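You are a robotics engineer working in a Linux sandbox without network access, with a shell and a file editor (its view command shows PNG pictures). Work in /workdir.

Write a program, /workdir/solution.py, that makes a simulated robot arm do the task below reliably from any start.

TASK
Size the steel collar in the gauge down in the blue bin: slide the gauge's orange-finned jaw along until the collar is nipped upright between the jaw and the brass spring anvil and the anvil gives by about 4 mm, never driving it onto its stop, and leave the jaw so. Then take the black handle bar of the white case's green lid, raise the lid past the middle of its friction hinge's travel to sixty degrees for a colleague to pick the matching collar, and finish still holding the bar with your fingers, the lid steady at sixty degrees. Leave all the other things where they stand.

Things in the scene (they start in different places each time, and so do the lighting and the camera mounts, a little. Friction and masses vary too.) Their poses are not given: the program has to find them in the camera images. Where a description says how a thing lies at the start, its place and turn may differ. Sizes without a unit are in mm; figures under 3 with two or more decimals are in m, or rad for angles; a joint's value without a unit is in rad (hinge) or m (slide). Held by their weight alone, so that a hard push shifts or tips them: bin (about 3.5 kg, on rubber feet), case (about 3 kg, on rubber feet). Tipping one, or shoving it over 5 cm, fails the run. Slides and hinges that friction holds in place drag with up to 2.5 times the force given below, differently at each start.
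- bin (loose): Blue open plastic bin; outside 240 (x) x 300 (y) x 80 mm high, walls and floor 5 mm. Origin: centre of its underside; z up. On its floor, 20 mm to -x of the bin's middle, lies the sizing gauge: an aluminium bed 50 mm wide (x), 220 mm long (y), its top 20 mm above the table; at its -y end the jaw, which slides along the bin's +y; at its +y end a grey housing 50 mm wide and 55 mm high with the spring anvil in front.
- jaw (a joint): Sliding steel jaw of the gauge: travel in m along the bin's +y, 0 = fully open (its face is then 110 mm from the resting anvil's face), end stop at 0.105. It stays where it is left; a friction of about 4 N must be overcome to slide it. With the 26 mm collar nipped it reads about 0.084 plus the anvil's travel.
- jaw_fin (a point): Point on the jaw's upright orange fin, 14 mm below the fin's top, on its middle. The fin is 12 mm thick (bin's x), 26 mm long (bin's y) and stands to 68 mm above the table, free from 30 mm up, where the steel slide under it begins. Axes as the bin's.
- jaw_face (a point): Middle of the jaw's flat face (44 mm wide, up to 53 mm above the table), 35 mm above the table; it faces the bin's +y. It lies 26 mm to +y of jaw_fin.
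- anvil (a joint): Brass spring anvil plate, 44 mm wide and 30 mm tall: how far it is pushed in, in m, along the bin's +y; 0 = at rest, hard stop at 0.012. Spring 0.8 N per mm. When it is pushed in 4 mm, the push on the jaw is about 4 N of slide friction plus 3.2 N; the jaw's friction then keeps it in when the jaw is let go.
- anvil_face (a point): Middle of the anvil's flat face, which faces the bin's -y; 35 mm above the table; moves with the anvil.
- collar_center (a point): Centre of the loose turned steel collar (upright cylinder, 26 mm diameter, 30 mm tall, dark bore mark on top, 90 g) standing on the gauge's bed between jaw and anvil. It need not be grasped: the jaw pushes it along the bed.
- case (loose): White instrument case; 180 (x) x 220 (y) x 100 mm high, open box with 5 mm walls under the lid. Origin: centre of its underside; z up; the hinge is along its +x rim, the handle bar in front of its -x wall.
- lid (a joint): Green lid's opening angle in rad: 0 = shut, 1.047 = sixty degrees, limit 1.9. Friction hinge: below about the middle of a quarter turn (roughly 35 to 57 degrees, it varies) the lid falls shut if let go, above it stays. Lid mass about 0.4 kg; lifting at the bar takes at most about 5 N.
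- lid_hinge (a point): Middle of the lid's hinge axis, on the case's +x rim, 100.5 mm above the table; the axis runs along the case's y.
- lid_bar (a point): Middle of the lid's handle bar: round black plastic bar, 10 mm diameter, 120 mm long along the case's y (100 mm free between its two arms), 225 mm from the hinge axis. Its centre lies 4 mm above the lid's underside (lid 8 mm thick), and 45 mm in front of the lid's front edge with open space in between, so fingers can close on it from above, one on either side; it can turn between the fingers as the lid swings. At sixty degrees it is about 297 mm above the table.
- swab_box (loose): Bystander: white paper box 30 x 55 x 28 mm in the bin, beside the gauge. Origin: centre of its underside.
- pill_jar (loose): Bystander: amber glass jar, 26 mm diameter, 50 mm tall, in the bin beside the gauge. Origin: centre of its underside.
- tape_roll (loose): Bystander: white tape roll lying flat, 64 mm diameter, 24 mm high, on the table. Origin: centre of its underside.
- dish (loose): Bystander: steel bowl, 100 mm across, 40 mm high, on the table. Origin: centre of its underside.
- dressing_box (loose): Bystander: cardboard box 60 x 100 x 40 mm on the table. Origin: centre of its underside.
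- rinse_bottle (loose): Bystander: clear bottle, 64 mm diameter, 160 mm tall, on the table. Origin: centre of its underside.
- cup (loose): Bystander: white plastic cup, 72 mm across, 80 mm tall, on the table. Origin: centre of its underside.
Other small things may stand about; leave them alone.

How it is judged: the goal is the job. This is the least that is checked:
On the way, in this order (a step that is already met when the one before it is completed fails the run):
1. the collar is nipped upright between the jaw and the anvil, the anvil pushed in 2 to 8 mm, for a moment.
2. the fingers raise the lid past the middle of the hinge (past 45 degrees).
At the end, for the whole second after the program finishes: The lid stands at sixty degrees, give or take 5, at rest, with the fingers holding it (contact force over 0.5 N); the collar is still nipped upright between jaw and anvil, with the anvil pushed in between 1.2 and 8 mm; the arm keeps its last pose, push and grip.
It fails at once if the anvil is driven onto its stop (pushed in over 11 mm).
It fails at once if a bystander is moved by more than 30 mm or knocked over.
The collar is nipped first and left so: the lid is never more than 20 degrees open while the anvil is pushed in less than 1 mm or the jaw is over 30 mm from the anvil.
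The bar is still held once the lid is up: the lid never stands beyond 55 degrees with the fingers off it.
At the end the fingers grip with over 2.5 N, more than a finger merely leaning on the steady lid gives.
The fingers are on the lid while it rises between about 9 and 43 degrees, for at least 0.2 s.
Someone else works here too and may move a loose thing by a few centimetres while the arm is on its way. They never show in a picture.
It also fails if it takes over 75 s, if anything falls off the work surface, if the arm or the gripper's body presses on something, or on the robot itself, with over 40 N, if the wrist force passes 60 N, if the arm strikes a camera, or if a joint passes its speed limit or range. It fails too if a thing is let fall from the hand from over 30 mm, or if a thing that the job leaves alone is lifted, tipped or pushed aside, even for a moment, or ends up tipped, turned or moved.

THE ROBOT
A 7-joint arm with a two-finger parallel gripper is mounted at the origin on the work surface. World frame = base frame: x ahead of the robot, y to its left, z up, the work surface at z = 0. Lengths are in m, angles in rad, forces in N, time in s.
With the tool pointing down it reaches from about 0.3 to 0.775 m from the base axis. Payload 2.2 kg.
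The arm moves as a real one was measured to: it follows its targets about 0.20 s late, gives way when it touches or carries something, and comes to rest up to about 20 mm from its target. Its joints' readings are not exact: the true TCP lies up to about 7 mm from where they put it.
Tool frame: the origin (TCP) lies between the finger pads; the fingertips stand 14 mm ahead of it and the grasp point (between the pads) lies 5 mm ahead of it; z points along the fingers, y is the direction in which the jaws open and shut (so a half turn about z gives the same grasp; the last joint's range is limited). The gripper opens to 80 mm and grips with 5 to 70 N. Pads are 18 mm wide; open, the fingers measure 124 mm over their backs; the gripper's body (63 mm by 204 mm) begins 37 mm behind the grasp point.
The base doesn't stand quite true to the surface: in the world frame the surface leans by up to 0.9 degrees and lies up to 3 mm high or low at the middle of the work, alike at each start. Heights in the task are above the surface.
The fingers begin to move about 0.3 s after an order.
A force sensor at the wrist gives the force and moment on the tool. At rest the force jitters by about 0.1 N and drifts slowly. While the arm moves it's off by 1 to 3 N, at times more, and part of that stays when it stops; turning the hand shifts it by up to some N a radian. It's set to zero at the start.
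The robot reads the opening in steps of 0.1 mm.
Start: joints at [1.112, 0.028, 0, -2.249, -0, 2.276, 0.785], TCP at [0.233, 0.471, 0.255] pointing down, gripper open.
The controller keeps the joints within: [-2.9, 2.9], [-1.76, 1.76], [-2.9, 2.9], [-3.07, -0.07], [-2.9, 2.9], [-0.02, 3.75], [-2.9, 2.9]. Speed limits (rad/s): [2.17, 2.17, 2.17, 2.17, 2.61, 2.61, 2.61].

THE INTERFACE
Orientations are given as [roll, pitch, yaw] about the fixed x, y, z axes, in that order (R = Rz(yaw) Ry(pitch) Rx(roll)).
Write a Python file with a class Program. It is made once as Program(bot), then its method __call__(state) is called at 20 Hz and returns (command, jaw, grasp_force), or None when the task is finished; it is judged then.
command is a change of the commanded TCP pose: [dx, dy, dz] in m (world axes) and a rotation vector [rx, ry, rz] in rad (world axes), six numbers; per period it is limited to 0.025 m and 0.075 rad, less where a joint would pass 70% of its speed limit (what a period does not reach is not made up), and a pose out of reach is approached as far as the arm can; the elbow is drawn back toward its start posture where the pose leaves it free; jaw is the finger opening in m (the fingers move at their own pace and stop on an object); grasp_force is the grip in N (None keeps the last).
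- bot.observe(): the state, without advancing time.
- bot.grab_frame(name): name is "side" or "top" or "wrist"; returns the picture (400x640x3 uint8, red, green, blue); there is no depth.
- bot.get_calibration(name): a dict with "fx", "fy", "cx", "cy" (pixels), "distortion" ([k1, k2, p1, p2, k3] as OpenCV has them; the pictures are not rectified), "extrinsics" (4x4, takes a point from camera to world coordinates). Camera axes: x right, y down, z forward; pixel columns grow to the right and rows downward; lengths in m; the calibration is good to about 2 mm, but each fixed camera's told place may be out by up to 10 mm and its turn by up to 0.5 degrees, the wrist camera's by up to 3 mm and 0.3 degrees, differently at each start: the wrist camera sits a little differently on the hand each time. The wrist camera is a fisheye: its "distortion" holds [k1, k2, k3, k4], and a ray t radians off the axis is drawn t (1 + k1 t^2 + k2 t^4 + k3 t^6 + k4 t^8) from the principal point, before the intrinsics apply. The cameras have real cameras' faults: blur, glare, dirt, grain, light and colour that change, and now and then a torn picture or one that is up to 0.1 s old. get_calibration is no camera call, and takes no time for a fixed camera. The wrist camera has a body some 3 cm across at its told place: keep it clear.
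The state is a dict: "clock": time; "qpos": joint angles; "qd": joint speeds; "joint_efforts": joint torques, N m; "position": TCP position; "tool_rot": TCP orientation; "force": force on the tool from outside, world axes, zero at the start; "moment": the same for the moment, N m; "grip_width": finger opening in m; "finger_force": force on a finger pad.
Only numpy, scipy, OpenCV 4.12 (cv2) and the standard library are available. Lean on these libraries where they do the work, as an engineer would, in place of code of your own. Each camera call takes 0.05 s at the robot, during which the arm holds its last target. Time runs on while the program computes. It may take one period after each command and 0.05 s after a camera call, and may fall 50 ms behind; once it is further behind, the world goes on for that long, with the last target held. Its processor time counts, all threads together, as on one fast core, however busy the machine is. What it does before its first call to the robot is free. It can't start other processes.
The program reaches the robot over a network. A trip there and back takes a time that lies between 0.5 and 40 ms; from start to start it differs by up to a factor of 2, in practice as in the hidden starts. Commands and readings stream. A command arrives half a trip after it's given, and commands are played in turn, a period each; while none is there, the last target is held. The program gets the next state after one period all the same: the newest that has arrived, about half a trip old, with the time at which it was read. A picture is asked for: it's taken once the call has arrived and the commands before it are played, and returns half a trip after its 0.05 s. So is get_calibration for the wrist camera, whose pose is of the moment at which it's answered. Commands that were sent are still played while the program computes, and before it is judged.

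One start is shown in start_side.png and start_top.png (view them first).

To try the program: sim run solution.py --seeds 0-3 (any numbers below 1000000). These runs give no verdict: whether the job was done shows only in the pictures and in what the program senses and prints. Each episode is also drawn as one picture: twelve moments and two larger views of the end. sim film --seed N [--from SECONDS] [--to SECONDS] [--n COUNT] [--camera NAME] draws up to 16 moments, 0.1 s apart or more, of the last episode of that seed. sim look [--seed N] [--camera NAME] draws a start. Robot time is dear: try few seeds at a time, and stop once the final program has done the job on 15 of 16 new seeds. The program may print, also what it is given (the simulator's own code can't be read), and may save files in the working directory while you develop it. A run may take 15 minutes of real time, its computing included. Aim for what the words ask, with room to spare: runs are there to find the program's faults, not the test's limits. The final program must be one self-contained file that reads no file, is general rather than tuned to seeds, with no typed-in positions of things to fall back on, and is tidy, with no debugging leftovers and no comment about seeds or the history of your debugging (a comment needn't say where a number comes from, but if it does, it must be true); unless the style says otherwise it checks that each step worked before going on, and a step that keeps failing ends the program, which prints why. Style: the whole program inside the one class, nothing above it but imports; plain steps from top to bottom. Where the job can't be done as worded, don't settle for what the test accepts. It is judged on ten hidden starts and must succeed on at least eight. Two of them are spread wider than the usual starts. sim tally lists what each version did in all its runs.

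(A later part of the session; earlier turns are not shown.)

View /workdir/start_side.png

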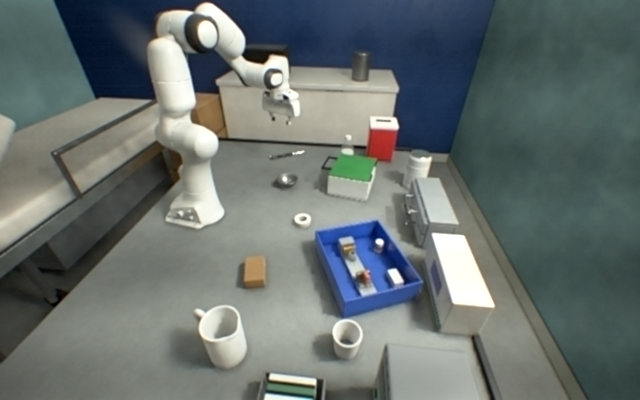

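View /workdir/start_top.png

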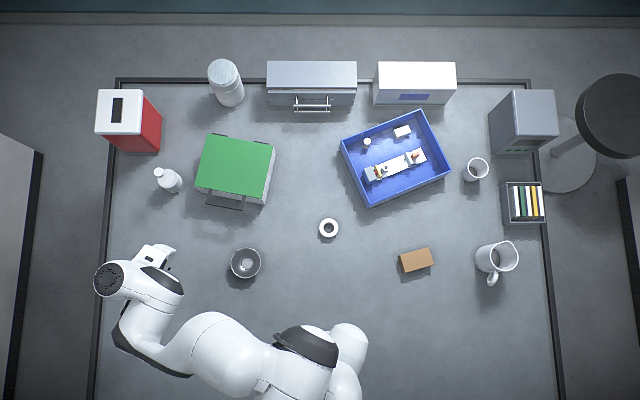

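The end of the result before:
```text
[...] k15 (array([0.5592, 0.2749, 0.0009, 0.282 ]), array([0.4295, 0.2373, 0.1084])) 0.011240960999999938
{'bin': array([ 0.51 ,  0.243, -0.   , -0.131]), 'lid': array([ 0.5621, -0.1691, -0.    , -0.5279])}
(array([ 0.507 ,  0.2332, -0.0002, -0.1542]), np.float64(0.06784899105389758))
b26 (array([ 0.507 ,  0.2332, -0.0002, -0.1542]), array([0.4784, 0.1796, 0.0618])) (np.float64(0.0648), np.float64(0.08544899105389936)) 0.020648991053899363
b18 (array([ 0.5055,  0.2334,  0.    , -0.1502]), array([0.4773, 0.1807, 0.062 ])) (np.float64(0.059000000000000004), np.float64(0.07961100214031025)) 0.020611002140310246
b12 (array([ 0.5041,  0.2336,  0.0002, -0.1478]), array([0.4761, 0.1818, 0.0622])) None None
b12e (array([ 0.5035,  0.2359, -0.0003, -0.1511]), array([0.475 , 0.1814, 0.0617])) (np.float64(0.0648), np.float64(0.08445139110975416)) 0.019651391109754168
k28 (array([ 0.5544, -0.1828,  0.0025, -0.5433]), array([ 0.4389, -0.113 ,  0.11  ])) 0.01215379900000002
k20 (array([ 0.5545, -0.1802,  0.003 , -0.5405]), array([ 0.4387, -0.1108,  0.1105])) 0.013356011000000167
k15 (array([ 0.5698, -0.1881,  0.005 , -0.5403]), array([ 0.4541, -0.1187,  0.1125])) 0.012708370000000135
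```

```bash
cd /workdir; cat > dev/wrap.py <<'E'

import pickle, time, sys
_Base=Program
class _Bot:
    def __init__(s,b,o): s.b=b; s.o=o
    def grab_frame(s,n): s.im=s.b.grab_frame(n); return s.im
    def get_calibration(s,n):
        c=s.b.get_calibration(n); s.o.pics.append(('%.1f %s'%(s.o.clock,sys._getframe(2).f_code.co_name),n,s.im,c,s.o.st)); return c
class Program(_Base):
    def __init__(s,bot):
        np.set_printoptions(precision=4,suppress=True,linewidth=200)
        s.raw=bot; s.log=[]; s.pics=[]; s.ev=[]; super().__init__(_Bot(bot,s))
    def look(s,see,name):
        def see2():
            r=see(); s.ev.append((s.clock,name,r,s.position))
            if r is None: print('  miss %.1f'%s.clock,name)
            return r
        return (yield from super().look(see2,name))
    def __call__(s,st):
        s.st=st; r=super().__call__(st)
        g=s.steps; names=[]
        while g is not None and g.gi_frame: names.append(g.gi_code.co_name); g=g.gi_yieldfrom
        s.log.append((st,s.sent.copy(),s.force.copy(),'/'.join(names[1:])))
        if r is None:
            for n in('wrist','side','top'): s.pics.append(('end',n,s.raw.grab_frame(n),s.raw.get_calibration(n),st))
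            b=s.ev[0][2] if s.ev[0][2] is not None else np.zeros(4)
            f='/workdir/data/r_%03d_%+04d.pkl'%(b[0]*1000,b[1]*1000); print(f)
            pickle.dump((s.log,s.pics,s.ev),open(f,'wb'))
        return r
E
cat > dev/go.sh <<'E'
cat solution.py dev/wrap.py > dev/dbg.py; sim run dev/dbg.py --seeds $1
E
cat > dev/show.py <<'E'
import pickle,sys,numpy as np
np.set_printoptions(precision=1,suppress=True,linewidth=200,floatmode='fixed')
from scipy.spatial.transform import Rotation as Rot
log,pics,ev=pickle.load(open(sys.argv[1],'rb'))
t0,t1,n=(float(sys.argv[2]),float(sys.argv[3]),int(sys.argv[4])) if len(sys.argv)>2 else (0,99,8)
L=[]
for st,sent,f,nm in log[::n]:
    y=st['tool_rot'][2]-np.pi/2; R=Rot.from_euler('z',-y)
    L.append((st['clock'],f"{nm:32s} p{st['position']*1000} lead{R.apply(sent-st['position'])*1000} F{R.apply(f)} w{st['grip_width']*1000:.1f} ff{st['finger_force']:.0f} tilt{np.degrees(R.apply(Rot.from_euler('xyz',st['tool_rot']).apply([0,0,1]))[:2])}"))
for t,nm,r,p in ev:
    if r is not None: r=[np.array(x)*1000 for x in r] if isinstance(r,tuple) else np.round(np.array(r)*1000,2)
    L.append((t,f"   SEE {nm} {r} at {p*1000}"))
for t,s in sorted(L):
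    if t0<=t<=t1: print('%.2f'%t,s)
E
sh dev/go.sh 1
```

```text
seed 1: ran (42.79 s, 0.08 s of it while the program computed)
  peaks (forces smoothed over 0.04 s; joint_speed as a share of its limit): {'wrist_N': 12.5, 'joint_speed': 0.41}
  printed:
    Collar nipped, anvil in by 3.4 mm.
    Lid held at 59.9 degrees.
    /workdir/data/r_519_-117.pkl
seed 1 drawn, picture: /workdir/pics/film_4_1.png
1 run
```

```bash
cd /workdir; python3 dev/show.py data/r_519_-117.pkl 0 99 6; python3 - <<'E'
import pickle
log,pics,ev=pickle.load(open('data/r_519_-117.pkl','rb'))
print(list(enumerate(p[0] for p in pics if p[1]=='wrist')))
E
```

View /workdir/pics/film_4_1.png

```text
0.00    SEE the bin [ 519.1 -117.7   -0.0  500.6] at [231.5 468.6 251.4]
0.00    SEE the case [544.5 292.8  -0.0 294.6] at [231.5 468.6 251.4]
0.00 move                             p[231.5 468.6 251.4] lead[ 0.4 -0.3  0.0] F[0.0 0.0 0.0] w80.5 ff0 tilt[-0.0 -0.4]
0.41 move                             p[231.7 467.7 250.6] lead[ 15.6 -12.5   1.0] F[-0.5  0.3  0.5] w80.5 ff0 tilt[-0.0 -0.5]
0.71 move                             p[244.3 448.8 245.6] lead[ 30.8 -31.4   6.6] F[-0.5  0.7 -1.5] w54.8 ff0 tilt[-0.1 -1.4]
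1.01 move                             p[268.8 402.9 247.0] lead[ 36.5 -45.8   6.1] F[-0.6 -0.4  0.7] w38.1 ff0 tilt[-0.6 -1.8]
1.31 move                             p[299.7 338.0 249.1] lead[ 36.2 -56.4   5.1] F[-0.9  1.0  1.6] w37.9 ff0 tilt[-0.9 -1.8]
1.61 move                             p[334.6 260.5 251.0] lead[ 31.5 -62.8   4.3] F[-1.5  3.3 -1.7] w37.9 ff0 tilt[-1.2 -1.4]
1.91 move                             p[370.1 177.5 252.9] lead[ 25.1 -65.5   3.5] F[1.1 1.4 1.3] w37.9 ff0 tilt[-1.2 -0.7]
2.21 move                             p[400.1  94.9 253.0] lead[ 22.5 -64.7   4.6] F[ 2.1  2.2 -1.3] w37.9 ff0 tilt[-1.2  0.2]
2.51 move                             p[427.6  19.3 258.8] lead[ 19.6 -61.9  -0.2] F[0.5 1.8 0.9] w37.9 ff0 tilt[-0.2  1.1]
2.81 move                             p[455.5 -46.6 260.8] lead[ 13.5 -52.4  -1.5] F[0.1 0.0 1.4] w37.9 ff0 tilt[0.1 0.6]
3.11 move                             p[480.0 -96.2 260.6] lead[  7.4 -36.4  -0.8] F[ 0.9 -0.8 -0.4] w37.9 ff0 tilt[0.3 0.3]
3.41 move                             p[ 495.9 -128.0  259.1] lead[  5.6 -11.9   0.9] F[ 1.1 -0.5  0.3] w37.9 ff0 tilt[ 0.2 -0.2]
3.71 move                             p[ 501.5 -133.2  257.7] lead[ 4.7 -7.2  3.2] F[ 0.9  0.7 -0.6] w37.9 ff0 tilt[-0.2 -0.3]
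4.01 move                             p[ 504.5 -134.2  259.3] lead[ 3.5 -7.8  2.7] F[ 0.7  1.0 -0.5] w37.9 ff0 tilt[-0.1 -0.2]
4.31    SEE the gauge [array([ 528.4, -143.9,    2.7,  480.3]), np.float64(83.71039613550984)] at [ 506.4 -136.3  260.1]
4.31    SEE the jaw's fin [array([ 528.4, -143.9,    2.8,  480.4]), array([ 544.9, -218.7,   64.8])] at [ 506.4 -136.3  260.1]
4.31 grip/move                        p[ 506.4 -136.3  260.1] lead[ 2.9 -5.7  1.2] F[ 0.9  0.5 -0.2] w37.9 ff0 tilt[-0.1 -0.1]
4.72 grip/move                        p[ 506.3 -137.8  256.8] lead[  2.6 -21.4 -24.1] F[1.1 0.6 0.4] w37.9 ff0 tilt[-0.3  0.2]
5.02 grip/move                        p[ 510.3 -154.9  227.2] lead[  5.5 -35.2 -46.4] F[0.2 0.1 1.6] w37.9 ff0 tilt[-0.5  0.9]
5.32 grip/move                        p[ 522.0 -183.1  173.9] lead[  7.0 -34.4 -42.8] F[-0.1  0.7  0.4] w37.9 ff0 tilt[-0.7  1.0]
5.62 grip/move                        p[ 533.8 -208.1  126.2] lead[  7.8 -20.0 -17.3] F[ 0.8  1.1 -0.6] w37.9 ff0 tilt[-1.2  1.0]
5.92 grip/move                        p[ 540.9 -217.1  107.6] lead[  6.9 -10.0   0.8] F[ 0.5  1.0 -0.7] w37.9 ff0 tilt[-1.2  1.2]
6.22 grip/move                        p[ 546.0 -216.9  108.9] lead[ 2.2 -9.2 -1.6] F[0.7 1.1 0.3] w37.9 ff0 tilt[-0.3  1.0]
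6.52 grip/move                        p[ 548.2 -218.7  108.6] lead[-0.9 -6.4 -2.9] F[0.7 0.3 0.0] w37.9 ff0 tilt[0.4 0.5]
6.82 grip/move                        p[ 548.1 -220.5  107.1] lead[-1.9 -2.9 -2.0] F[ 1.1  0.7 -0.4] w37.9 ff0 tilt[0.3 0.2]
7.12 grip/move                        p[ 546.8 -220.1  105.3] lead[-1.9 -2.0  0.3] F[0.6 1.0 0.3] w37.9 ff0 tilt[0.0 0.0]
7.37    SEE the jaw's fin [array([ 528.1, -144.1,    2.0,  488.3]), array([ 543.1, -214.9,   64.0])] at [ 546.3 -219.4  104.2]
7.47 grip/move                        p[ 546.3 -219.4  104.1] lead[-1.9 -1.2  1.8] F[0.5 0.4 0.3] w37.9 ff0 tilt[-0.1 -0.0]
7.77 grip/move                        p[ 545.8 -217.6  102.6] lead[-2.8  0.6  4.7] F[0.8 0.1 0.7] w37.9 ff0 tilt[-0.1 -0.0]
8.07 grip/move                        p[ 545.3 -215.7  101.8] lead[-4.4  0.2  8.6] F[0.8 0.8 0.1] w37.9 ff0 tilt[-0.1  0.0]
8.37 grip/move                        p[ 544.1 -215.7  104.9] lead[-4.1  0.7  7.3] F[0.3 0.5 0.4] w37.9 ff0 tilt[ 0.0 -0.1]
8.62    SEE the jaw's fin [array([ 528.3, -144.0,    2.2,  484.0]), array([ 543.0, -214.9,   64.2])] at [ 543.2 -215.1  106.6]
8.72 grip/zero_force/wait             p[ 543.0 -214.9  106.7] lead[-3.4 -0.5  5.5] F[ 0.7  0.6 -0.0] w37.9 ff0 tilt[ 0.1 -0.0]
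9.03 grip/move                        p[ 542.6 -214.8  106.4] lead[-3.1 -0.9 -1.0] F[-0.0 -0.2 -0.1] w37.9 ff0 tilt[0.1 0.0]
9.32 grip/move                        p[ 540.1 -213.6  102.6] lead[ -0.7  -3.9 -16.3] F[-0.0  0.3  0.5] w37.9 ff0 tilt[ 0.1 -0.0]
9.62 grip/move                        p[ 538.0 -213.0   85.1] lead[  2.5  -7.6 -17.7] F[-0.2 -0.6  0.8] w37.9 ff0 tilt[ 0.1 -0.0]
9.93 grip/move                        p[ 536.5 -212.4   66.6] lead[  6.0 -11.6  -3.6] F[-0.2  0.2 -0.6] w37.9 ff0 tilt[-0.1  0.0]
10.22 grip/move                        p[ 541.0 -214.2   64.7] lead[  4.9 -10.4  -1.9] F[ 0.3 -0.5 -0.0] w37.9 ff0 tilt[ 0.1 -0.2]
10.47    SEE the jaw's fin [array([ 529.9, -143.3,    3.5,  450.0]), array([ 541.8, -213.9,   65.5])] at [ 543.6 -215.3   64.9]
10.58 grip/zero_force/wait             p[ 543.8 -215.4   64.6] lead[ 3.0 -8.0 -1.9] F[0.5 0.0 0.1] w37.9 ff0 tilt[ 0.2 -0.3]
10.88 grip/set_fingers/wait            p[ 543.9 -215.4   64.4] lead[ 2.9 -8.0 -1.7] F[ 0.1 -0.2  0.1] w37.9 ff0 tilt[ 0.2 -0.3]
11.18 grip/set_fingers/wait            p[ 543.9 -215.4   64.4] lead[ 2.9 -7.9 -1.7] F[ 0.1 -0.1  0.0] w22.3 ff0 tilt[ 0.2 -0.3]
11.48 nip_collar                       p[ 546.1 -214.1   64.5] lead[ 0.3 -6.3 -1.5] F[-2.0  3.6  4.8] w11.8 ff25 tilt[ 0.4 -0.4]
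11.78 nip_collar                       p[ 546.1 -214.0   64.4] lead[-0.1  4.1  0.1] F[-2.6  1.3  5.1] w11.8 ff25 tilt[ 0.3 -0.5]
12.08 nip_collar                       p[ 546.0 -213.7   64.4] lead[-0.2 14.3  0.8] F[-1.0 -4.7  2.0] w11.8 ff25 tilt[ 0.1 -0.6]
12.38 nip_collar                       p[ 545.8 -213.3   64.5] lead[ 0.0 24.4  0.8] F[-0.3 -9.2  1.0] w12.0 ff25 tilt[ 0.4 -1.2]
12.68 nip_collar                       p[ 542.7 -207.5   64.4] lead[ 0.3 28.3  0.9] F[-0.7 -8.9  1.8] w12.0 ff25 tilt[ 0.5 -1.2]
12.98 nip_collar                       p[ 537.9 -198.3   64.4] lead[ 0.7 28.4  1.0] F[ -0.8 -10.0   1.5] w12.0 ff25 tilt[ 0.5 -1.2]
13.28 nip_collar                       p[ 533.0 -189.1   64.4] lead[ 1.1 28.4  1.1] F[-0.2 -8.7  1.2] w11.8 ff25 tilt[ 0.4 -1.2]
13.58 nip_collar                       p[ 528.1 -179.8   64.3] lead[ 1.4 28.5  1.2] F[-2.0 -9.0  1.0] w11.8 ff25 tilt[ 0.4 -1.1]
13.88 nip_collar                       p[ 523.2 -170.6   64.3] lead[ 1.7 28.3  1.3] F[-1.4 -9.5  1.1] w11.8 ff25 tilt[ 0.4 -1.1]
14.18 nip_collar                       p[ 518.5 -161.8   64.2] lead[ 2.0 25.8  1.4] F[-0.7 -9.7  1.6] w11.8 ff25 tilt[ 0.3 -1.0]
14.48 nip_collar                       p[ 515.2 -155.6   64.2] lead[ 2.0 23.2  1.5] F[-1.7 -8.6  0.1] w11.8 ff25 tilt[ 0.3 -1.0]
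14.78 nip_collar                       p[ 513.5 -152.3   64.2] lead[ 2.2 22.0  1.6] F[-1.2 -9.4  0.6] w11.8 ff25 tilt[ 0.3 -1.0]
15.08 nip_collar                       p[ 512.3 -150.2   64.2] lead[ 2.2 21.4  1.6] F[-1.4 -9.4  0.7] w11.8 ff25 tilt[ 0.3 -1.0]
15.38 nip_collar                       p[ 511.5 -148.6   64.2] lead[ 2.3 21.4  1.6] F[-1.2 -9.6  0.6] w11.8 ff25 tilt[ 0.3 -1.0]
15.68 nip_collar/wait                  p[ 510.7 -147.0   64.2] lead[ 2.3 20.3  1.6] F[-1.5 -8.9  0.1] w11.8 ff25 tilt[ 0.3 -1.0]
15.93    SEE the anvil 21.11 at [ 510.5 -146.6   64.2]
16.03    SEE the anvil 21.33 at [ 510.5 -146.7   64.2]
16.03 nip_collar/measure_gap/wait      p[ 510.5 -146.7   64.2] lead[ 2.4 19.8  1.6] F[-1.8 -8.8  0.1] w11.8 ff25 tilt[ 0.3 -1.0]
16.14    SEE the anvil 21.33 at [ 510.5 -146.6   64.2]
16.25    SEE the anvil 21.33 at [ 510.4 -146.6   64.2]
16.40    SEE the anvil 21.32 at [ 510.5 -146.6   64.2]
16.56    SEE the anvil 21.3 at [ 510.3 -146.3   64.2]
16.56 nip_collar                       p[ 510.3 -146.3   64.2] lead[ 2.4 21.5  1.6] F[-1.6 -8.9  0.0] w11.8 ff25 tilt[ 0.3 -1.0]
16.71    SEE the anvil 21.24 at [ 510.0 -145.7   64.2]
16.87    SEE the anvil 21.15 at [ 509.6 -144.9   64.2]
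17.02    SEE the anvil 20.88 at [ 509.2 -144.2   64.2]
17.02 nip_collar                       p[ 509.2 -144.2   64.2] lead[ 2.4 21.4  1.6] F[-1.7 -9.1  0.7] w11.8 ff25 tilt[ 0.3 -1.0]
17.18    SEE the anvil 21.23 at [ 508.9 -143.6   64.2]
17.33    SEE the anvil 20.75 at [ 508.5 -142.9   64.2]
17.48    SEE the anvil 20.68 at [ 508.2 -142.3   64.1]
17.48 nip_collar                       p[ 508.2 -142.3   64.1] lead[ 2.5 21.3  1.6] F[-1.2 -9.1  0.4] w11.8 ff25 tilt[ 0.3 -1.0]
17.64    SEE the anvil 20.62 at [ 507.8 -141.6   64.2]
17.80    SEE the anvil 20.96 at [ 507.5 -141.0   64.2]
17.95    SEE the anvil 21.7 at [ 507.2 -140.5   64.1]
17.95 nip_collar                       p[ 507.2 -140.5   64.1] lead[ 2.6 21.4  1.6] F[-1.4 -8.8  0.5] w11.8 ff25 tilt[ 0.3 -1.0]
18.11    SEE the anvil 21.03 at [ 506.9 -139.8   64.2]
18.26    SEE the anvil 20.15 at [ 506.6 -139.2   64.2]
18.42    SEE the anvil 19.72 at [ 506.3 -138.8   64.1]
18.42 nip_collar                       p[ 506.3 -138.8   64.1] lead[ 2.6 21.4  1.6] F[-1.8 -9.7  0.6] w11.8 ff25 tilt[ 0.3 -1.0]
18.57    SEE the anvil 19.48 at [ 506.3 -138.6   64.2]
18.73    SEE the anvil 19.28 at [ 506.1 -138.5   64.1]
18.88    SEE the anvil 19.04 at [ 506.0 -138.2   64.1]
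18.88 nip_collar                       p[ 506.0 -138.2   64.1] lead[ 2.7 22.1  1.6] F[ -1.6 -10.3   0.4] w11.8 ff25 tilt[ 0.3 -1.1]
19.04    SEE the anvil 18.83 at [ 506.0 -138.1   64.2]
19.19    SEE the anvil 18.83 at [ 505.9 -138.0   64.1]
19.35    SEE the anvil 18.4 at [ 505.8 -137.8   64.1]
19.35 nip_collar                       p[ 505.8 -137.8   64.1] lead[ 2.7 22.5  1.6] F[ -1.6 -10.7   0.2] w11.8 ff25 tilt[ 0.3 -1.1]
19.50    SEE the anvil 18.41 at [ 505.8 -137.7   64.1]
19.66    SEE the anvil 18.4 at [ 505.7 -137.6   64.1]
19.82    SEE the anvil 18.03 at [ 505.7 -137.5   64.1]
19.82 nip_collar                       p[ 505.7 -137.5   64.1] lead[ 2.7 22.8  1.6] F[ -1.8 -11.1   0.1] w11.8 ff25 tilt[ 0.3 -1.1]
19.97    SEE the anvil 18.23 at [ 505.6 -137.5   64.1]
20.12    SEE the anvil 18.22 at [ 505.6 -137.4   64.1]
20.27    SEE the anvil 18.22 at [ 505.6 -137.3   64.2]
20.27 nip_collar                       p[ 505.6 -137.3   64.2] lead[ 2.7 23.2  1.6] F[ -1.8 -11.1   0.0] w11.8 ff25 tilt[ 0.4 -1.1]
20.43    SEE the anvil 18.03 at [ 505.5 -137.3   64.1]
20.59    SEE the anvil 17.85 at [ 505.5 -137.1   64.1]
20.74    SEE the anvil 17.65 at [ 505.5 -137.1   64.2]
20.74 nip_collar/wait                  p[ 505.5 -137.1   64.2] lead[ 2.7 23.4  1.6] F[ -1.9 -11.5   0.1] w11.8 ff25 tilt[ 0.4 -1.1]
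21.10 nip_collar/wait                  p[ 505.4 -137.0   64.2] lead[ 2.7 23.3  1.6] F[ -1.9 -11.6   0.0] w11.8 ff25 tilt[ 0.4 -1.1]
21.20    SEE the anvil 17.47 at [ 505.4 -137.0   64.1]
21.30    SEE the anvil 17.47 at [ 505.4 -137.0   64.1]
21.41    SEE the anvil 17.47 at [ 505.4 -137.0   64.2]
21.57 release_jaw                      p[ 505.4 -137.0   64.1] lead[ 2.6 22.5  1.6] F[ -2.0 -11.6   0.0] w11.8 ff25 tilt[ 0.4 -1.1]
21.87 release_jaw                      p[ 505.4 -137.0   64.2] lead[ 2.5 20.0  1.6] F[ -2.0 -11.6   0.1] w11.8 ff25 tilt[ 0.4 -1.1]
22.17 release_jaw                      p[ 505.4 -137.0   64.2] lead[ 2.5 17.7  1.6] F[ -1.8 -11.6   0.1] w11.8 ff25 tilt[ 0.4 -1.2]
22.47 release_jaw                      p[ 505.4 -137.0   64.1] lead[ 2.4 15.3  1.6] F[ -1.9 -11.4   0.1] w11.8 ff25 tilt[ 0.4 -1.1]
22.77 release_jaw                      p[ 505.4 -137.0   64.1] lead[ 2.3 12.9  1.6] F[ -1.3 -10.9   0.0] w11.8 ff25 tilt[ 0.4 -1.2]
23.07 release_jaw                      p[ 505.4 -137.1   64.2] lead[ 2.3 10.5  1.6] F[-0.9 -9.7 -0.2] w11.8 ff25 tilt[ 0.4 -1.2]
23.37 release_jaw                      p[ 505.4 -137.2   64.2] lead[2.2 8.2 1.6] F[-0.7 -8.8 -0.5] w11.8 ff25 tilt[ 0.4 -1.2]
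23.67 release_jaw                      p[ 505.4 -137.2   64.2] lead[2.2 5.9 1.6] F[-0.5 -7.6 -0.8] w11.8 ff25 tilt[ 0.4 -1.2]
23.97 release_jaw                      p[ 505.4 -137.3   64.2] lead[2.1 3.5 1.6] F[-0.0 -6.5 -1.0] w11.8 ff25 tilt[ 0.4 -1.2]
24.27 release_jaw/set_fingers/wait     p[ 505.4 -137.3   64.2] lead[2.1 3.6 1.6] F[-0.2 -6.1 -1.2] w11.8 ff25 tilt[ 0.4 -1.2]
24.57 release_jaw/set_fingers/wait     p[ 506.5 -132.7   64.1] lead[-0.9  0.0  1.7] F[-0.2 -0.0 -0.1] w32.5 ff0 tilt[ 0.5 -1.0]
24.87 release_jaw/set_fingers/wait     p[ 506.6 -132.4   64.1] lead[-1.2 -0.2  1.7] F[-0.1 -0.2  0.1] w37.9 ff0 tilt[ 0.5 -1.0]
24.97    SEE the anvil 17.88 at [ 506.6 -132.4   64.1]
25.07    SEE the anvil 17.88 at [ 506.6 -132.4   64.2]
25.18    SEE the anvil 17.88 at [ 506.6 -132.4   64.1]
25.33 move                             p[ 506.6 -132.4   64.1] lead[-1.2 -0.3  4.8] F[ 0.1 -0.2  0.1] w37.9 ff0 tilt[ 0.5 -1.0]
25.63 move                             p[ 506.7 -132.4   67.1] lead[-1.3 -0.2 39.5] F[-0.6 -0.7 -1.0] w37.9 ff0 tilt[ 0.4 -0.9]
25.93 move                             p[ 509.1 -132.8  106.6] lead[-3.2  1.3 54.2] F[ 0.5 -0.3  0.1] w37.9 ff0 tilt[ 0.2 -0.6]
26.23 move                             p[ 508.9 -132.6  164.1] lead[-3.0  1.0 34.4] F[ 0.3 -1.0 -0.1] w37.9 ff0 tilt[ 0.1 -0.4]
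26.53 move                             p[ 506.5 -131.9  196.3] lead[2.8 9.8 7.0] F[-0.9 -0.5  0.2] w37.9 ff0 tilt[ 0.1 -0.4]
26.83 move                             p[ 507.9 -116.3  198.4] lead[12.4 45.0 12.6] F[-1.5 -0.3  0.3] w37.9 ff0 tilt[-0.1 -0.1]
27.13 move                             p[507.2 -54.2 205.5] lead[12.2 63.2 17.2] F[-0.6 -1.3  0.4] w37.9 ff0 tilt[-0.2  0.2]
27.43 move                             p[498.7  31.4 219.7] lead[11.9 67.2 16.5] F[-0.6  0.3 -0.8] w37.9 ff0 tilt[-0.1  0.0]
27.73 move                             p[483.7 120.6 232.2] lead[14.4 60.3 16.4] F[-0.9 -0.2 -1.2] w37.9 ff0 tilt[ 0.1 -0.3]
28.03 move                             p[469.4 198.2 248.3] lead[15.1 43.7  9.7] F[ 0.5  1.1 -0.0] w37.9 ff0 tilt[ 0.5 -0.3]
28.33 move                             p[461.7 251.6 259.2] lead[10.3 14.8  2.4] F[ 0.4 -0.6  0.2] w37.9 ff0 tilt[0.7 0.2]
28.63 move                             p[461.6 268.7 259.5] lead[ 7.4 -1.7  2.2] F[-0.5 -0.2 -0.2] w37.9 ff0 tilt[0.4 0.6]
28.93 move                             p[465.5 267.6 259.6] lead[7.1 0.8 2.5] F[-0.2 -0.2 -0.1] w37.9 ff0 tilt[0.1 0.5]
29.23 move/wait                        p[467.9 269.4 259.9] lead[4.7 0.1 2.3] F[-0.3 -0.1 -0.3] w37.9 ff0 tilt[-0.0  0.2]
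29.28    SEE the lid's bar [array([560.8, 273.3,  -0.5, 279.3]), array([431.1, 236.1, 107.0])] at [468.1 269.7 259.8]
29.58 grip/move                        p[468.4 269.6 258.5] lead[ -5.4  -4.6 -20.3] F[ 0.3 -0.6  0.1] w37.9 ff0 tilt[-0.2  0.1]
29.88 grip/move                        p[460.9 261.3 231.3] lead[-15.2  -8.2 -41.0] F[ 0.5 -0.4  0.4] w37.9 ff0 tilt[-1.3 -0.1]
30.18 grip/move                        p[445.1 246.4 180.9] lead[-10.4  -5.5 -26.5] F[-0.9  0.7 -0.6] w37.9 ff0 tilt[-1.6 -0.2]
30.48 grip/move                        p[434.5 237.3 151.8] lead[ 0.7 -0.3 -0.8] F[-0.0 -0.1 -0.5] w37.9 ff0 tilt[-1.7 -0.2]
30.78 grip/move                        p[434.8 237.9 150.5] lead[-2.4 -1.0 -0.7] F[-0.6 -0.1  0.5] w37.9 ff0 tilt[-1.2 -0.2]
31.08 grip/move                        p[433.3 237.4 147.4] lead[-3.2 -1.5  2.6] F[ 0.1 -0.4 -0.3] w37.9 ff0 tilt[-0.5 -0.1]
31.38 grip/move                        p[432.3 236.8 145.6] lead[-3.3 -1.4  6.4] F[-0.4 -0.6  0.1] w37.9 ff0 tilt[-0.1 -0.1]
31.68 grip/move                        p[431.9 236.3 147.6] lead[-3.5 -1.2  6.2] F[-0.5 -0.2 -0.3] w37.9 ff0 tilt[ 0.1 -0.2]
31.93    SEE the lid's bar [array([559.1, 274.9,   0.8, 283.9]), array([429.5, 237.0, 108.3])] at [431.5 236.0 149.1]
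32.04 grip/zero_force/wait             p[431.4 235.8 149.3] lead[-2.9 -0.9  4.5] F[-0.2 -0.1  0.1] w37.9 ff0 tilt[ 0.2 -0.2]
32.34 grip/move                        p[431.2 235.6 149.1] lead[-2.8 -0.2 -1.8] F[-0.1  0.1  0.2] w37.9 ff0 tilt[ 0.2 -0.3]
32.64 grip/move                        p[428.4 234.5 145.4] lead[  0.4   1.1 -16.5] F[ 0.3 -0.5 -0.0] w37.9 ff0 tilt[ 0.3 -0.3]
32.94 grip/move                        p[426.4 234.6 128.6] lead[  4.2   1.6 -18.2] F[0.1 0.4 1.1] w37.9 ff0 tilt[ 0.3 -0.1]
33.24 grip/move                        p[424.8 234.4 110.2] lead[ 8.4  2.0 -4.0] F[-0.0 -0.5  0.6] w37.9 ff0 tilt[-0.0 -0.0]
33.54 grip/move                        p[427.0 235.7 107.8] lead[ 9.0  2.1 -1.1] F[-0.5  0.4  0.1] w37.9 ff0 tilt[ 0.1 -0.0]
33.84    SEE the lid's bar [array([558.4, 275.2,   1.2, 286.2]), array([428.9, 237.1, 108.7])] at [429.7 237.2 108.8]
33.84 grip/zero_force/wait             p[429.7 237.2 108.8] lead[ 6.3  1.5 -2.1] F[0.1 0.1 0.1] w37.9 ff0 tilt[ 0.3 -0.0]
34.19 grip/set_fingers/wait            p[429.9 237.2 108.4] lead[ 6.0  1.5 -1.8] F[0.1 0.1 0.0] w37.9 ff0 tilt[ 0.3 -0.1]
34.49 grip/set_fingers/wait            p[430.0 237.2 108.5] lead[ 6.0  1.6 -1.8] F[-0.1  0.0  0.2] w27.2 ff0 tilt[ 0.3 -0.1]
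34.79 grip/set_fingers/wait            p[428.3 236.7 108.3] lead[ 7.8  1.6 -1.6] F[-3.3 -0.5  2.5] w9.2 ff25 tilt[ 0.0 -0.2]
35.09 raise_lid                        p[428.3 236.6 108.3] lead[7.1 1.5 3.2] F[-3.4 -0.5  3.0] w9.2 ff25 tilt[ 0.0 -0.2]
35.39 raise_lid                        p[428.3 236.7 108.4] lead[ 7.1  1.4 15.9] F[-2.6 -0.2 -1.0] w9.2 ff25 tilt[ 0.1 -0.2]
35.69 raise_lid                        p[428.6 236.8 111.8] lead[ 9.2  1.4 31.0] F[-2.2 -0.3 -3.4] w9.2 ff25 tilt[-0.1 -0.3]
35.99 raise_lid                        p[430.1 237.1 129.0] lead[11.4  1.6 32.4] F[-4.0 -0.3 -3.2] w9.2 ff25 tilt[-0.4 -0.5]
36.29 raise_lid                        p[433.2 237.9 148.3] lead[13.3  1.7 31.2] F[-3.1  0.3 -3.7] w9.2 ff25 tilt[-0.5 -0.6]
36.59 raise_lid                        p[437.6 239.1 166.6] lead[15.2  1.7 30.6] F[-5.3 -0.3 -3.2] w9.2 ff25 tilt[-0.5 -0.7]
36.89 raise_lid                        p[443.5 240.7 184.8] lead[17.0  1.8 29.7] F[-5.4 -0.4 -2.8] w9.2 ff25 tilt[-0.5 -0.8]
37.19 raise_lid                        p[450.9 242.8 202.6] lead[18.4  1.8 28.4] F[-5.6 -0.2 -1.8] w9.2 ff25 tilt[-0.5 -0.8]
37.49 raise_lid                        p[459.9 245.3 220.0] lead[19.9  1.9 26.6] F[-4.9 -0.3 -1.5] w9.2 ff25 tilt[-0.5 -0.8]
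37.79 raise_lid                        p[470.4 248.3 237.0] lead[21.0  2.0 24.2] F[-3.3  0.0 -3.1] w9.2 ff25 tilt[-0.3 -0.8]
38.09 raise_lid                        p[482.8 252.0 253.9] lead[21.6  2.1 20.4] F[-2.3 -0.0 -4.0] w9.2 ff25 tilt[ 0.4 -0.7]
38.39 raise_lid                        p[494.9 255.5 267.3] lead[23.8  2.1 18.8] F[-2.5 -0.7 -2.6] w9.2 ff25 tilt[ 0.4 -0.8]
38.69 raise_lid                        p[508.2 259.3 280.0] lead[23.7  2.2 15.7] F[-2.9 -0.4 -2.0] w9.2 ff25 tilt[ 0.3 -0.8]
38.99 raise_lid                        p[520.3 262.9 290.0] lead[20.1  2.2 11.2] F[-4.1 -0.9 -1.0] w9.2 ff25 tilt[ 0.3 -0.8]
39.29 raise_lid                        p[528.4 265.2 295.9] lead[16.8  2.1  8.4] F[-4.2 -1.0 -0.3] w9.2 ff25 tilt[ 0.3 -0.9]
39.59 raise_lid                        p[533.2 266.7 299.1] lead[14.6  1.9  6.9] F[-3.7 -1.1  0.1] w9.2 ff25 tilt[ 0.2 -0.9]
39.89 raise_lid                        p[535.9 267.5 300.9] lead[13.4  1.7  6.3] F[-4.5 -1.4  0.0] w9.2 ff25 tilt[ 0.2 -0.9]
40.19 raise_lid                        p[537.5 267.9 301.8] lead[13.1  1.5  6.4] F[-4.1 -1.2  0.1] w9.2 ff25 tilt[ 0.2 -0.9]
40.49 raise_lid/wait                   p[538.4 268.2 302.4] lead[12.1  1.5  5.8] F[-4.3 -1.0  0.1] w9.2 ff25 tilt[ 0.2 -0.9]
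40.79 raise_lid/wait                   p[538.6 268.2 302.5] lead[12.0  1.5  5.7] F[-4.1 -1.0  0.1] w9.2 ff25 tilt[ 0.2 -0.9]
41.09 raise_lid/wait                   p[538.6 268.2 302.5] lead[12.0  1.5  5.7] F[-4.0 -0.9  0.1] w9.2 ff25 tilt[ 0.2 -0.9]
[(0, '4.3 see_gauge'), (1, '4.3 see_fin_grip'), (2, '7.4 see_fin_grip'), (3, '8.6 see_fin_grip'), (4, '10.5 see_fin_grip'), (5, '15.9 see_gap'), (6, '16.0 see_gap'), (7, '16.1 see_gap'), (8, '16.2 see_gap'), (9, '16.4 see_gap'), (10, '16.6 see_gap'), (11, '16.7 see_gap'), (12, '16.9 see_gap'), (13, '17.0 see_gap'), (14, '17.2 see_gap'), (15, '17.3 see_gap'), (16, '17.5 see_gap'), (17, '17.6 see_gap'), (18, '17.8 see_gap'), (19, '17.9 see_gap'), (20, '18.1 see_gap'), (21, '18.3 see_gap'), (22, '18.4 see_gap'), (23, '18.6 see_gap'), (24, '18.7 see_gap'), (25, '18.9 see_gap'), (26, '19.0 see_gap'), (27, '19.2 see_gap'), (28, '19.4 see_gap'), (29, '19.5 see_gap'), (30, '19.7 see_gap'), (31, '19.8 see_gap'), (32, '20.0 see_gap'), (33, '20.1 see_gap'), (34, '20.3 see_gap'), (35, '20.4 see_gap'), (36, '20.6 see_gap'), (37, '20.7 see_gap'), (38, '21.2 see_gap'), (39, '21.3 see_gap'), (40, '21.4 see_gap'), (41, '25.0 see_gap'), (42, '25.1 see_gap'), (43, '25.2 see_gap'), (44, '29.3 see_bar_grip'), (45, '31.9 see_bar_grip'), (46, '33.8 see_bar_grip'), (47, 'end')]
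```

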